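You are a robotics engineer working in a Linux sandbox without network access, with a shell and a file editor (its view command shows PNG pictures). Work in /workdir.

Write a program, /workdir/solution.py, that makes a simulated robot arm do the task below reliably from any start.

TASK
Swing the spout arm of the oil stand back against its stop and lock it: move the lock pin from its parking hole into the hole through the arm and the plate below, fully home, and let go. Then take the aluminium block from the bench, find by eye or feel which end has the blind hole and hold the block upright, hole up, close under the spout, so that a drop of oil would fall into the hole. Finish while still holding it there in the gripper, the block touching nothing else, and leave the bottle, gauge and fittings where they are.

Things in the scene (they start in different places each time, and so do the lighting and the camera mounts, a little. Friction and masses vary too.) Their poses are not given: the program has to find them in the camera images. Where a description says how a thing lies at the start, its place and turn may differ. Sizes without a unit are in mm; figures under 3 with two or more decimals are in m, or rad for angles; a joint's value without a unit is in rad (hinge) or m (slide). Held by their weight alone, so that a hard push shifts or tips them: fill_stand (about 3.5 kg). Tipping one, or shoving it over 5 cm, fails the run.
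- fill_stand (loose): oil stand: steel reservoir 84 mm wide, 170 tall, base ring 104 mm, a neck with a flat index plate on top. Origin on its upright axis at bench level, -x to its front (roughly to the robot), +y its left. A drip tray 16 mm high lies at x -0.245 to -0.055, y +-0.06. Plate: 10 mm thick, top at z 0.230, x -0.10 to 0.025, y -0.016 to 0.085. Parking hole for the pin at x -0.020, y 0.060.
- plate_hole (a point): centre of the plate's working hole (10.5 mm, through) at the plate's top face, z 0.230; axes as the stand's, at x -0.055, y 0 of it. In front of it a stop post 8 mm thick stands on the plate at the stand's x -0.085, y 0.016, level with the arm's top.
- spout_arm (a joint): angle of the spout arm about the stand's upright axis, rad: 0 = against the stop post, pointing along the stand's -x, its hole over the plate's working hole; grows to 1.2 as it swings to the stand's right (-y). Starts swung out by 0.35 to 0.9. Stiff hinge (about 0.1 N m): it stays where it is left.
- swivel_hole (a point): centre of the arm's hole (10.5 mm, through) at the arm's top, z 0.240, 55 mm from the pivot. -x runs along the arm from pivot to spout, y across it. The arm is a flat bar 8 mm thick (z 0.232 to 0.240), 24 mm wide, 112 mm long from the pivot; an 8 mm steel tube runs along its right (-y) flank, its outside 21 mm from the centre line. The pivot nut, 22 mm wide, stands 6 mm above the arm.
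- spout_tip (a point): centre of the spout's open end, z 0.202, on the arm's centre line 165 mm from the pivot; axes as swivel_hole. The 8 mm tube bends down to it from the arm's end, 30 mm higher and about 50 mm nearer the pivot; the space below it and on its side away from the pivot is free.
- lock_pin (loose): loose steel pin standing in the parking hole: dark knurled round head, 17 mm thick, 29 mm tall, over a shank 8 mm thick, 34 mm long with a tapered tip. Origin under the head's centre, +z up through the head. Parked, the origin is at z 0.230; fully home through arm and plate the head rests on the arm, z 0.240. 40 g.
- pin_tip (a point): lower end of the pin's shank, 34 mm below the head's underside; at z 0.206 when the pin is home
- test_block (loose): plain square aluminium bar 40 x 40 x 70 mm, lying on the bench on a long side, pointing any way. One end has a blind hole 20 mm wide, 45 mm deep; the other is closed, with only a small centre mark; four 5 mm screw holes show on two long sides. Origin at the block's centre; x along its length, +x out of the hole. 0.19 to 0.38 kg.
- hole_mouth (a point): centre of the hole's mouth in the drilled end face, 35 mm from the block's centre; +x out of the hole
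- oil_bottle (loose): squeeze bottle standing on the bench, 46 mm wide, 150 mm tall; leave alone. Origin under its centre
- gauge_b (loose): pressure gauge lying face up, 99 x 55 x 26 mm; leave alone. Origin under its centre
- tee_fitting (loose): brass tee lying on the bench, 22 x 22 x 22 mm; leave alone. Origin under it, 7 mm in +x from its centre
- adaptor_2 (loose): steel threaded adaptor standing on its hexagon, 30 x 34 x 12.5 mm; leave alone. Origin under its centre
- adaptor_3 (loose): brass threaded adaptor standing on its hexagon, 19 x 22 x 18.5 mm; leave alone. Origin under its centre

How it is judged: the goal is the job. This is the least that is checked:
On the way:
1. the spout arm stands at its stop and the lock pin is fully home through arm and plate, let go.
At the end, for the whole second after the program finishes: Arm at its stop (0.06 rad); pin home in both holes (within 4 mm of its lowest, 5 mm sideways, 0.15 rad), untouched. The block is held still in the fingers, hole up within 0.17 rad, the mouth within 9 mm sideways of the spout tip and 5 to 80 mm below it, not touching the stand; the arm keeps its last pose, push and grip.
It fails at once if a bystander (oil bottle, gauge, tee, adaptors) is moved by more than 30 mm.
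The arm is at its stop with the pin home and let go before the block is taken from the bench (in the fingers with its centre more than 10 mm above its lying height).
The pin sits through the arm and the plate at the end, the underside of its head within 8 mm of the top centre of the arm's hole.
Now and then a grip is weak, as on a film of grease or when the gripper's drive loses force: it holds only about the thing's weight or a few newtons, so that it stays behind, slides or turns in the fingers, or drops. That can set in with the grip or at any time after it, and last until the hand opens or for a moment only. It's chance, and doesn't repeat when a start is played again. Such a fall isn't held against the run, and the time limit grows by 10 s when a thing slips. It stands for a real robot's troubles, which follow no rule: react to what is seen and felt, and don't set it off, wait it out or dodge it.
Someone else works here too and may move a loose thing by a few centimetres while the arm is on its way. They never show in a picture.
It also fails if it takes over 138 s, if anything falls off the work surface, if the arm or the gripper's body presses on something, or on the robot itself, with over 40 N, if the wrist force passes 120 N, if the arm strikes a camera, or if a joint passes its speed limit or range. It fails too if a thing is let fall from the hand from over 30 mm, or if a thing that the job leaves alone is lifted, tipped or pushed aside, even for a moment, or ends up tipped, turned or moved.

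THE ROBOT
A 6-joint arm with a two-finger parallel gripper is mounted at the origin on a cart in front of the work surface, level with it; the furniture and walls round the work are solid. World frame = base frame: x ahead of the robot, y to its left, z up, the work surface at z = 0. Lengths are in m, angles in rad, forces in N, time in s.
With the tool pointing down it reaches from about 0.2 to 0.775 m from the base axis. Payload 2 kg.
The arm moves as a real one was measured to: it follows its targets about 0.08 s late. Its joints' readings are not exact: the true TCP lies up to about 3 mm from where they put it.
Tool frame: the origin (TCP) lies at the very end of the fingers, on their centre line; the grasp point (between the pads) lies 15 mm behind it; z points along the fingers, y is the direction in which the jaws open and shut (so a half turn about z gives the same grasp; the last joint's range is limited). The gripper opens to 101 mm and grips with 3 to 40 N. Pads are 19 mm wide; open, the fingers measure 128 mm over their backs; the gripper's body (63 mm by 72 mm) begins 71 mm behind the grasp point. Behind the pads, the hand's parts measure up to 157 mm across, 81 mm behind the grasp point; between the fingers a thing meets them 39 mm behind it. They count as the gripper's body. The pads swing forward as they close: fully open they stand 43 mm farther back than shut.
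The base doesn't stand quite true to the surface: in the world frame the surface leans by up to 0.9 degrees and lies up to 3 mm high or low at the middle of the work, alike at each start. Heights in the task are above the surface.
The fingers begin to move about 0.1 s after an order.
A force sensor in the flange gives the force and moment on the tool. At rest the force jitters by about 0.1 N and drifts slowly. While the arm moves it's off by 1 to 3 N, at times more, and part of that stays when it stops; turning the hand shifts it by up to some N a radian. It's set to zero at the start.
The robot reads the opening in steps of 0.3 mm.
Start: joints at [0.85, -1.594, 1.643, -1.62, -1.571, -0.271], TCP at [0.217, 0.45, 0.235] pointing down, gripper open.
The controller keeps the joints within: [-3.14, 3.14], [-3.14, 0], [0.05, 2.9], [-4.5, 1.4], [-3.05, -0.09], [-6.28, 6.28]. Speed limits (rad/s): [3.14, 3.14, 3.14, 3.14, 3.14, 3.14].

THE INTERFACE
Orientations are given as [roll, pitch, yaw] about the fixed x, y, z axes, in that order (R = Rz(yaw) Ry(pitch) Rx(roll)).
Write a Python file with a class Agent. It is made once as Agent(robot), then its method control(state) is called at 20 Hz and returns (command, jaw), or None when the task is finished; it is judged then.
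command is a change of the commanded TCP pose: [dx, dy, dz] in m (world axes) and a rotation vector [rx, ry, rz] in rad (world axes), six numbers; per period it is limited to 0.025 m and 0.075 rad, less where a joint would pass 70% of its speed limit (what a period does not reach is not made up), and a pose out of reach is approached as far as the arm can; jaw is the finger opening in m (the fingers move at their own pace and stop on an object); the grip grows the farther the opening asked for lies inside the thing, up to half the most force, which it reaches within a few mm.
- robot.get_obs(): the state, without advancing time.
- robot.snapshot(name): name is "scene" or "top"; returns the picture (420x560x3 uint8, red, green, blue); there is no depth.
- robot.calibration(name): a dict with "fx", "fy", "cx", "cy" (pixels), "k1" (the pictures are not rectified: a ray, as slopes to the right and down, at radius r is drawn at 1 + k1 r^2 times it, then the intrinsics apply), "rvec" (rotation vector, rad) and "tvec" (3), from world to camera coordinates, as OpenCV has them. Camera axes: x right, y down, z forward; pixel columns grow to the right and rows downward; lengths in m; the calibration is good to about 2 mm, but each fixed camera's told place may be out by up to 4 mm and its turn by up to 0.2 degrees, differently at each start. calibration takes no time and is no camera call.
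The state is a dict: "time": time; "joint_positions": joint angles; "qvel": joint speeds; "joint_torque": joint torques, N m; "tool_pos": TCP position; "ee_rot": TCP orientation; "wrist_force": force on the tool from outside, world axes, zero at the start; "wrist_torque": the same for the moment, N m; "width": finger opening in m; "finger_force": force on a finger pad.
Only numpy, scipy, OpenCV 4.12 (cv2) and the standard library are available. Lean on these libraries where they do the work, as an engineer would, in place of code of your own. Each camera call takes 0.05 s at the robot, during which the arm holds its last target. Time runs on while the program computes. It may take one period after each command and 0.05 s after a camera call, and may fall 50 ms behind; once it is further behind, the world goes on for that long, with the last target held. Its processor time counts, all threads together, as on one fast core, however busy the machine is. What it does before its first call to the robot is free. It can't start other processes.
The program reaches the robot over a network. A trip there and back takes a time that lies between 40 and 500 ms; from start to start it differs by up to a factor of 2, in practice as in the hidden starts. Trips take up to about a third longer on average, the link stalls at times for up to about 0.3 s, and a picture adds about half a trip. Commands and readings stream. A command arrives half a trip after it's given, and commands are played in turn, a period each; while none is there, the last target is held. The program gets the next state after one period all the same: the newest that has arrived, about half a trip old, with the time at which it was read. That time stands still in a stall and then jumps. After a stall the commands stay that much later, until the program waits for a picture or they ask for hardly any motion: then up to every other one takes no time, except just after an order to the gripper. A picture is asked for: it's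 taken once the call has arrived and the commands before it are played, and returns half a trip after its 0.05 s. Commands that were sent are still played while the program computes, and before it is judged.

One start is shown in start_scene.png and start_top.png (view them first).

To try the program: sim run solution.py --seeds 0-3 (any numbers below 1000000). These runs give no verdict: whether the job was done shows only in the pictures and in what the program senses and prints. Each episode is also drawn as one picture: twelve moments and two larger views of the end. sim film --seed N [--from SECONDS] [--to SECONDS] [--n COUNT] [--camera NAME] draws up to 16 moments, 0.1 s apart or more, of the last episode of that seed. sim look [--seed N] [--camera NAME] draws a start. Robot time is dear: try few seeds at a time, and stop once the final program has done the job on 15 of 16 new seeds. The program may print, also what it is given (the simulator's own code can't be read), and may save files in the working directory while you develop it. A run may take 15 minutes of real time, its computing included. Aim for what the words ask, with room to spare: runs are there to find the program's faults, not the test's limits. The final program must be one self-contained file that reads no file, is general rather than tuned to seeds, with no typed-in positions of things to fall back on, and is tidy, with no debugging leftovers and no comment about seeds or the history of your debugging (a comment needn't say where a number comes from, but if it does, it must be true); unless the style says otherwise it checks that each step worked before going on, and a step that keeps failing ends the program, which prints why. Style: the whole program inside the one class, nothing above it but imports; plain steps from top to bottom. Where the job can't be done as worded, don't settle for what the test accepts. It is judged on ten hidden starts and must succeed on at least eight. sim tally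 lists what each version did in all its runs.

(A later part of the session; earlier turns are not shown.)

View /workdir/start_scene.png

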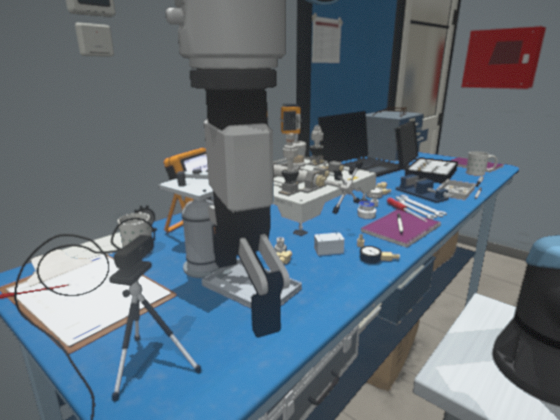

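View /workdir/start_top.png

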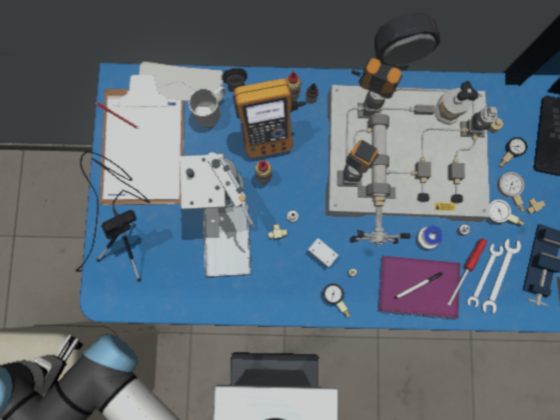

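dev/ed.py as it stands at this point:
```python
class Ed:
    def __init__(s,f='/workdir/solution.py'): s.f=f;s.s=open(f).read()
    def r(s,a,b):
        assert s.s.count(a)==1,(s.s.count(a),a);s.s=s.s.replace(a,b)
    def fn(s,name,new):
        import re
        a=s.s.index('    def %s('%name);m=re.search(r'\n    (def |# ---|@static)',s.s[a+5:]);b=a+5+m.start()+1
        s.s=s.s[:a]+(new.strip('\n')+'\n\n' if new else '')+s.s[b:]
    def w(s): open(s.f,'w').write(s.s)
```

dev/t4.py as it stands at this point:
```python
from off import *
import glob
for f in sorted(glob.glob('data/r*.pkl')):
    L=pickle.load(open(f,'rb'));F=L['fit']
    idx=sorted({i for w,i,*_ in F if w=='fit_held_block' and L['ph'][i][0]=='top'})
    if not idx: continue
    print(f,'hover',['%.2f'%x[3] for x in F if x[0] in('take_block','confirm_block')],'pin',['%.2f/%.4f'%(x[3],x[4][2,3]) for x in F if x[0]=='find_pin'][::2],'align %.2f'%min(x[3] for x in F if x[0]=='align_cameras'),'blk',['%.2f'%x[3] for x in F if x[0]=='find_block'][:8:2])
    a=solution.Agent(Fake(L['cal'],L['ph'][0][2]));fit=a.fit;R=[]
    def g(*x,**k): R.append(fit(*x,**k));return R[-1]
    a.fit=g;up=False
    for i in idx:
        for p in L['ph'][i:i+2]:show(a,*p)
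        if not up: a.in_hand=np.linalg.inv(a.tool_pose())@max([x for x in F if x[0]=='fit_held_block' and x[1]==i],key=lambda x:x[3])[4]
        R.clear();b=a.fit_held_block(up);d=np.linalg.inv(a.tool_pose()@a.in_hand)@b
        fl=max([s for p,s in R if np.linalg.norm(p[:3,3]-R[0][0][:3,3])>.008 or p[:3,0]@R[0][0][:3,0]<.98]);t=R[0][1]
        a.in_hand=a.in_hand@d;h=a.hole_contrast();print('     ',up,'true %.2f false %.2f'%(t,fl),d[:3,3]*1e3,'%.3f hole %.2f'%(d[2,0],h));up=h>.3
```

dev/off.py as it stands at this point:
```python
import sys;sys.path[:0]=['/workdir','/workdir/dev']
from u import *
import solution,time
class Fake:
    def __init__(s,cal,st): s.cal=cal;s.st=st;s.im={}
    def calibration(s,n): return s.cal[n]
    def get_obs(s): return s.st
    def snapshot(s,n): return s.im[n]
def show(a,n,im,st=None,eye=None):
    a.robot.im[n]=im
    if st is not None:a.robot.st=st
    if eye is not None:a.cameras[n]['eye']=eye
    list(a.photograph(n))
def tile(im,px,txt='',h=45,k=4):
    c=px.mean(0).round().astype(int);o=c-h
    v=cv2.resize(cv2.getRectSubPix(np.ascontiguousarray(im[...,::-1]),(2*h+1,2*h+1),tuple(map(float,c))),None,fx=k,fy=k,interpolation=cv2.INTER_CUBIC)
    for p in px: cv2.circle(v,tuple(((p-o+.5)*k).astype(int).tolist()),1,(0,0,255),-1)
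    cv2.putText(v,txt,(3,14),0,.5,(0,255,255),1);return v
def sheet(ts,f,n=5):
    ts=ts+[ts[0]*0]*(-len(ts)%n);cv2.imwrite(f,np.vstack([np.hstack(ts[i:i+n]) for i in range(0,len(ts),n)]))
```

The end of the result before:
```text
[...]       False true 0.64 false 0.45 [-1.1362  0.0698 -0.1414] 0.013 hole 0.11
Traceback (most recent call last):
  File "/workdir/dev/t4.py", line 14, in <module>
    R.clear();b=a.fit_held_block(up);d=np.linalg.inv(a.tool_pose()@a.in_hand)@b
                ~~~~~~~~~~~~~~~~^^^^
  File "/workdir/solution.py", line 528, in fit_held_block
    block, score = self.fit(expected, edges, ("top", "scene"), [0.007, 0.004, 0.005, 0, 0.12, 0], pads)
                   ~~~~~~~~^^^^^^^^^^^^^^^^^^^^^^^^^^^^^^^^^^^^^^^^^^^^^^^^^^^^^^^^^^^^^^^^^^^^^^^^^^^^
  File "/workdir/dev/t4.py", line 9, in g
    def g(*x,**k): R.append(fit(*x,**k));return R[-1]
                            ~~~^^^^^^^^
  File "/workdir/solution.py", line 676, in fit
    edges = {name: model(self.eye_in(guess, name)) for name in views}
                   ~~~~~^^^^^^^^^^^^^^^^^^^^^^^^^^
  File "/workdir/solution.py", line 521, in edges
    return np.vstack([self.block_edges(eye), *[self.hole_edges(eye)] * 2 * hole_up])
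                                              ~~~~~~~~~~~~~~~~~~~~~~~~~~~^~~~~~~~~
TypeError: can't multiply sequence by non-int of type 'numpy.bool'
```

```bash
cd /workdir/dev; python3 - <<'E'
from ed import *
e=Ed()
e.r("            return np.vstack([self.block_edges(eye), *[self.hole_edges(eye)] * 2 * hole_up])","            rim = [self.hole_edges(eye)] * 2 if hole_up else []\n            return np.vstack([self.block_edges(eye), *rim])")
e.w()
E
cd ..; wc -l solution.py; grep -o "def [a-z_]*" solution.py | sort | uniq -d; python3 dev/t4.py
```

```text
738 solution.py
data/r217791.pkl hover ['0.36', '0.36'] pin ['0.71/0.2285', '0.22/0.2273', '0.66/0.2397'] align 0.72 blk ['0.63', '0.63', '0.41', '0.40']
      False true 0.64 false 0.45 [-1.1362  0.0698 -0.1414] 0.013 hole 0.11
      False true 0.64 false 0.44 [-0.0444  0.1068  0.0486] 0.002 hole 0.56
      True true 0.56 false 0.49 [ 0.4934 -0.0501 -0.3548] -0.006 hole 0.58
data/r294226.pkl hover ['0.14', '0.49', '0.53', '0.53'] pin ['0.70/0.2280', '0.26/0.2279', '0.62/0.2381'] align 0.70 blk ['0.70', '0.70', '0.46', '0.47']
      False true 0.66 false 0.47 [-0.1571  0.0785 -0.3855] -0.002 hole 0.11
      False true 0.66 false 0.47 [-0.1318 -0.0668 -0.2008] 0.005 hole 0.62
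      True true 0.60 false 0.53 [-0.0574 -0.2109 -0.5717] 0.012 hole 0.62
data/r354984.pkl hover ['0.11', '0.49', '0.44', '0.44'] pin ['0.63/0.2306', '0.32/0.2429', '0.72/0.2395'] align 0.66 blk ['0.64', '0.64', '0.42', '0.37']
      False true 0.65 false 0.47 [ 0.0077  0.2229 -0.2163] 0.007 hole 0.57
      True true 0.57 false 0.50 [ 0.1108  0.5215 -0.5848] -0.002 hole 0.59
data/r374013.pkl hover ['0.56', '0.56'] pin ['0.68/0.2275', '0.19/0.2272', '0.63/0.2379'] align 0.67 blk ['0.70', '0.70', '0.44', '0.47']
      False true 0.65 false 0.47 [ 0.3556 -0.1684  0.0917] -0.000 hole 0.57
      True true 0.58 false 0.51 [-0.7726  0.9116  0.5311] -0.012 hole 0.60
data/r402365.pkl hover ['0.28', '0.51', '0.50', '0.50'] pin ['0.72/0.2306', '0.16/0.2428', '0.66/0.2414'] align 0.71 blk ['0.65', '0.65', '0.41', '0.53']
      False true 0.66 false 0.46 [-0.0958 -0.0951  0.2985] -0.008 hole 0.44
      True true 0.53 false 0.45 [-0.2307 -0.4103 -0.7973] 0.020 hole 0.48
data/r435967.pkl hover ['0.56', '0.56', '0.56', '0.56'] pin ['0.67/0.2284', '0.17/0.2281', '0.70/0.2392'] align 0.62 blk ['0.70', '0.70', '0.40', '0.41']
      False true 0.66 false 0.47 [-0.2737 -0.3339  0.2959] 0.001 hole 0.13
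      False true 0.66 false 0.48 [ 0. -0. -0.] -0.000 hole 0.54
      True true 0.51 false 0.49 [-1.1827 -0.3383 -0.0834] 0.017 hole 0.54
data/r556737.pkl hover ['0.41', '0.41'] pin ['0.65/0.2285', '0.19/0.2400', '0.65/0.2385'] align 0.68 blk ['0.58', '0.58', '0.39', '0.39']
      False true 0.61 false 0.41 [-0.2283 -0.2615  0.4872] -0.008 hole 0.14
      False true 0.63 false 0.44 [0.0593 0.0202 0.2539] 0.000 hole 0.50
      True true 0.50 false 0.43 [-0.0554 -0.2764 -0.6352] -0.019 hole 0.51
data/r621276.pkl hover ['0.49', '0.49'] pin ['0.70/0.2278', '0.18/0.2412', '0.68/0.2390'] align 0.63 blk ['0.65', '0.65', '0.38', '0.42']
      False true 0.66 false 0.45 [-0.35   -0.2366  0.5779] -0.003 hole 0.53
      True true 0.56 false 0.47 [ 0.4255  0.1013 -0.8218] 0.018 hole 0.53
data/r718358.pkl hover ['0.49', '0.49'] pin ['0.67/0.2299', '0.22/0.2423', '0.55/0.2395'] align 0.71 blk ['0.64', '0.65', '0.37', '0.37']
      False true 0.63 false 0.44 [-0.674  -0.0678 -0.1278] -0.004 hole 0.25
      False true 0.62 false 0.44 [-0.4205 -0.1194  0.0903] -0.007 hole 0.57
      True true 0.52 false 0.47 [ 0.4046  0.0981 -0.468 ] -0.002 hole 0.53
      True true 0.52 false 0.47 [0.7046 2.2428 0.0585] -0.010 hole 0.51
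data/r93398.pkl hover ['0.36', '0.58', '0.58', '0.58'] pin ['0.68/0.2296', '0.14/0.2299', '0.65/0.2403'] align 0.62 blk ['0.66', '0.66', '0.39', '0.39']
      False true 0.62 false 0.45 [ 0.5803  0.0914 -0.1649] 0.000 hole 0.54
      True true 0.55 false 0.47 [ 0.2947  0.5292 -1.2064] 0.006 hole 0.54
data/r96159.pkl hover ['0.22', '0.44', '0.42', '0.42'] pin ['0.72/0.2303', '0.26/0.2430', '0.67/0.2413'] align 0.71 blk ['0.67', '0.64', '0.40', '0.41']
      False true 0.65 false 0.46 [ 0.2561 -0.1451 -0.0923] 0.006 hole 0.47
      True true 0.54 false 0.49 [-0.0608  1.2147 -0.3764] -0.007 hole 0.56
```

```bash
cd /workdir/dev; python3 - <<'E'
from ed import *
e=Ed()
e.r('''        cv2.fillConvexPoly(self.cameras["scene"]["shades"], self.silhouette("scene", tool, finger), (np.nan, np.nan))
''','''        scene = self.cameras["scene"]
        unmasked = scene["shades"].copy()
        cv2.fillConvexPoly(scene["shades"], self.silhouette("scene", tool, finger), (np.nan, np.nan))
''')
e.r('''pads, 1000))
''','''pads, 2000))
        scene["shades"] = unmasked
''')
e.r("nan=0.4","nan=0.3");e.r("self.hole_contrast() > 0.3:","self.hole_contrast() > 0.32:");e.r("self.hole_contrast() < 0.25","self.hole_contrast() < 0.3")
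e.w()
E
cd ..; cat > dev/t5.py <<'E'
from off import *
import glob
rng=np.random.default_rng(1);bad=n=0
for f in sorted(glob.glob('data/r*.pkl')):
    L=pickle.load(open(f,'rb'));F=L['fit']
    idx=sorted({i for w,i,*_ in F if w=='fit_held_block' and L['ph'][i][0]=='top'})
    if len(idx)<2 or '718358' in f: continue
    a=solution.Agent(Fake(L['cal'],L['ph'][0][2]));fit=a.fit;R=[]
    def g(*x,**k): R.append(fit(*x,**k));return R[-1]
    a.fit=g
    for i,up in ((idx[0],False),(idx[-1],True)):
        for p in L['ph'][i:i+2]:show(a,*p)
        T=max([x for x in F if x[0]=='fit_held_block' and x[1]==i],key=lambda x:x[3])[4];H=np.linalg.inv(a.tool_pose())@T
        for dx,dz,t in ((0,0,0),(.015,0,0),(-.015,0,0),(0,.012,0),(0,0,.2),(0,0,-.2),(.005,0,.6),(0,0,-1.)):
            P=a.pose([0,0,-.018]);a.in_hand=P@a.pose([dx,0,dz],pitch=t)@np.linalg.inv(P)@H
            R.clear();b=a.fit_held_block(up);d=np.linalg.inv(T)@b;n+=1
            if dx==dz==t==0: print(f,up,'%.2f'%(R[0][1]-max([s for p,s in R if np.linalg.norm(p[:3,3]-T[:3,3])>.008 or p[:3,0]@T[:3,0]<.98])),end='; ')
            if np.linalg.norm(d[:3,3])>.004 or d[0,0]<np.cos(.07): bad+=1;print('\nBAD',f,up,dx,dz,t,d[:3,3]*1e3,np.arccos(d[0,0]))
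print(bad,n)
E
python3 dev/t5.py
```

```text
data/r217791.pkl False 0.19; 
BAD data/r217791.pkl False 0 0 0.2 [-0.7729  0.4813 -1.3275] 0.08002847887250798

BAD data/r217791.pkl False 0 0 -0.2 [0.1032 0.2765 3.1669] 0.08015935344078763
data/r217791.pkl True 0.07; 
BAD data/r217791.pkl True 0 0 -0.2 [-0.2499  0.2029 -2.6117] 0.0813086856082482
data/r294226.pkl False 0.20; 
BAD data/r294226.pkl False 0 0 0.2 [-0.7626 -0.007  -2.2636] 0.08066212236552844

BAD data/r294226.pkl False 0 0 -0.2 [-0.5469  0.1505  2.3736] 0.08108278552142366
data/r294226.pkl True 0.07; 
BAD data/r294226.pkl True 0 0 0.2 [-0.3111  0.0934 -2.5183] 0.07901620157653776

BAD data/r294226.pkl True 0 0 -0.2 [-0.3178  0.5489 -2.5394] 0.08204669890475957
data/r354984.pkl False 0.18; 
BAD data/r354984.pkl False 0 0 0.2 [-0.2881  0.6516 -2.3689] 0.08130468821340905
data/r354984.pkl True 0.07; 
BAD data/r354984.pkl True 0 0 0.2 [-0.3151 -0.0222 -1.9213] 0.08458404904191828

BAD data/r354984.pkl True 0 0 -0.2 [-0.0948  0.3509  3.1592] 0.08083872423016648
data/r374013.pkl False 0.19; 
BAD data/r374013.pkl False 0 0 -0.2 [-0.1588 -0.1918  2.2667] 0.08010143210143941
data/r374013.pkl True 0.08; 
BAD data/r374013.pkl True 0 0 0.2 [-0.2094  0.9006 -2.0706] 0.080000467972163
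data/r402365.pkl False 0.20; data/r402365.pkl True 0.06; 
BAD data/r402365.pkl True 0 0 -0.2 [0.2545 0.0817 2.2917] 0.08019172931037716
data/r435967.pkl False 0.19; 
BAD data/r435967.pkl False 0 0 0.2 [ 0.6665  0.3303 -2.1293] 0.08003744687310856

BAD data/r435967.pkl False 0 0 -0.2 [-0.6808 -0.4877  2.1942] 0.08022486959130289
data/r435967.pkl True 0.03; 
BAD data/r435967.pkl True 0 0 -0.2 [-0.6678  0.0763 -1.3165] 0.08045953037662408
data/r556737.pkl False 0.20; 
BAD data/r556737.pkl False 0 0 0.2 [ 0.1308  0.0823 -1.5605] 0.08014563958753977

BAD data/r556737.pkl False 0 0 -0.2 [ 0.7401 -0.3485  3.5417] 0.09013445839922098
data/r556737.pkl True 0.08; 
BAD data/r556737.pkl True 0 0 -0.2 [-0.0099  0.1409 -2.2206] 0.08027471649797749
data/r621276.pkl False 0.21; 
BAD data/r621276.pkl False 0 0 0.2 [-0.0091 -0.1472 -1.3754] 0.08026438672070099

BAD data/r621276.pkl False 0 0 -0.2 [-0.3961 -0.6871  2.0869] 0.08008573243896211
data/r621276.pkl True 0.08; 
BAD data/r621276.pkl True 0 0 0.2 [-0.2682  0.1847 -2.3676] 0.08012639180536926
data/r93398.pkl False 0.17; 
BAD data/r93398.pkl False 0.015 0 0 [14.5441  1.1132 -0.5811] 0.015265742040770835

BAD data/r93398.pkl False 0 0 0.2 [ 0.0074  0.3299 -1.285 ] 0.08014376401680944

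BAD data/r93398.pkl False 0 0 -0.2 [0.5695 0.4804 1.755 ] 0.08189205106055795
data/r93398.pkl True 0.11; 
BAD data/r93398.pkl True 0 0 0.2 [-0.1215  0.9239 -2.7534] 0.08020973602722459
data/r96159.pkl False 0.19; 
BAD data/r96159.pkl False 0 0 0.2 [ 0.6981 -0.3763 -4.4008] 0.12216878230894761
data/r96159.pkl True 0.07; 
BAD data/r96159.pkl True 0 0 0.2 [ 0.8276  1.756  -2.4579] 0.08007576121155592

BAD data/r96159.pkl True 0 0 -0.2 [ 0.0088 -0.125   3.6016] 0.09749805080484444
29 160
```

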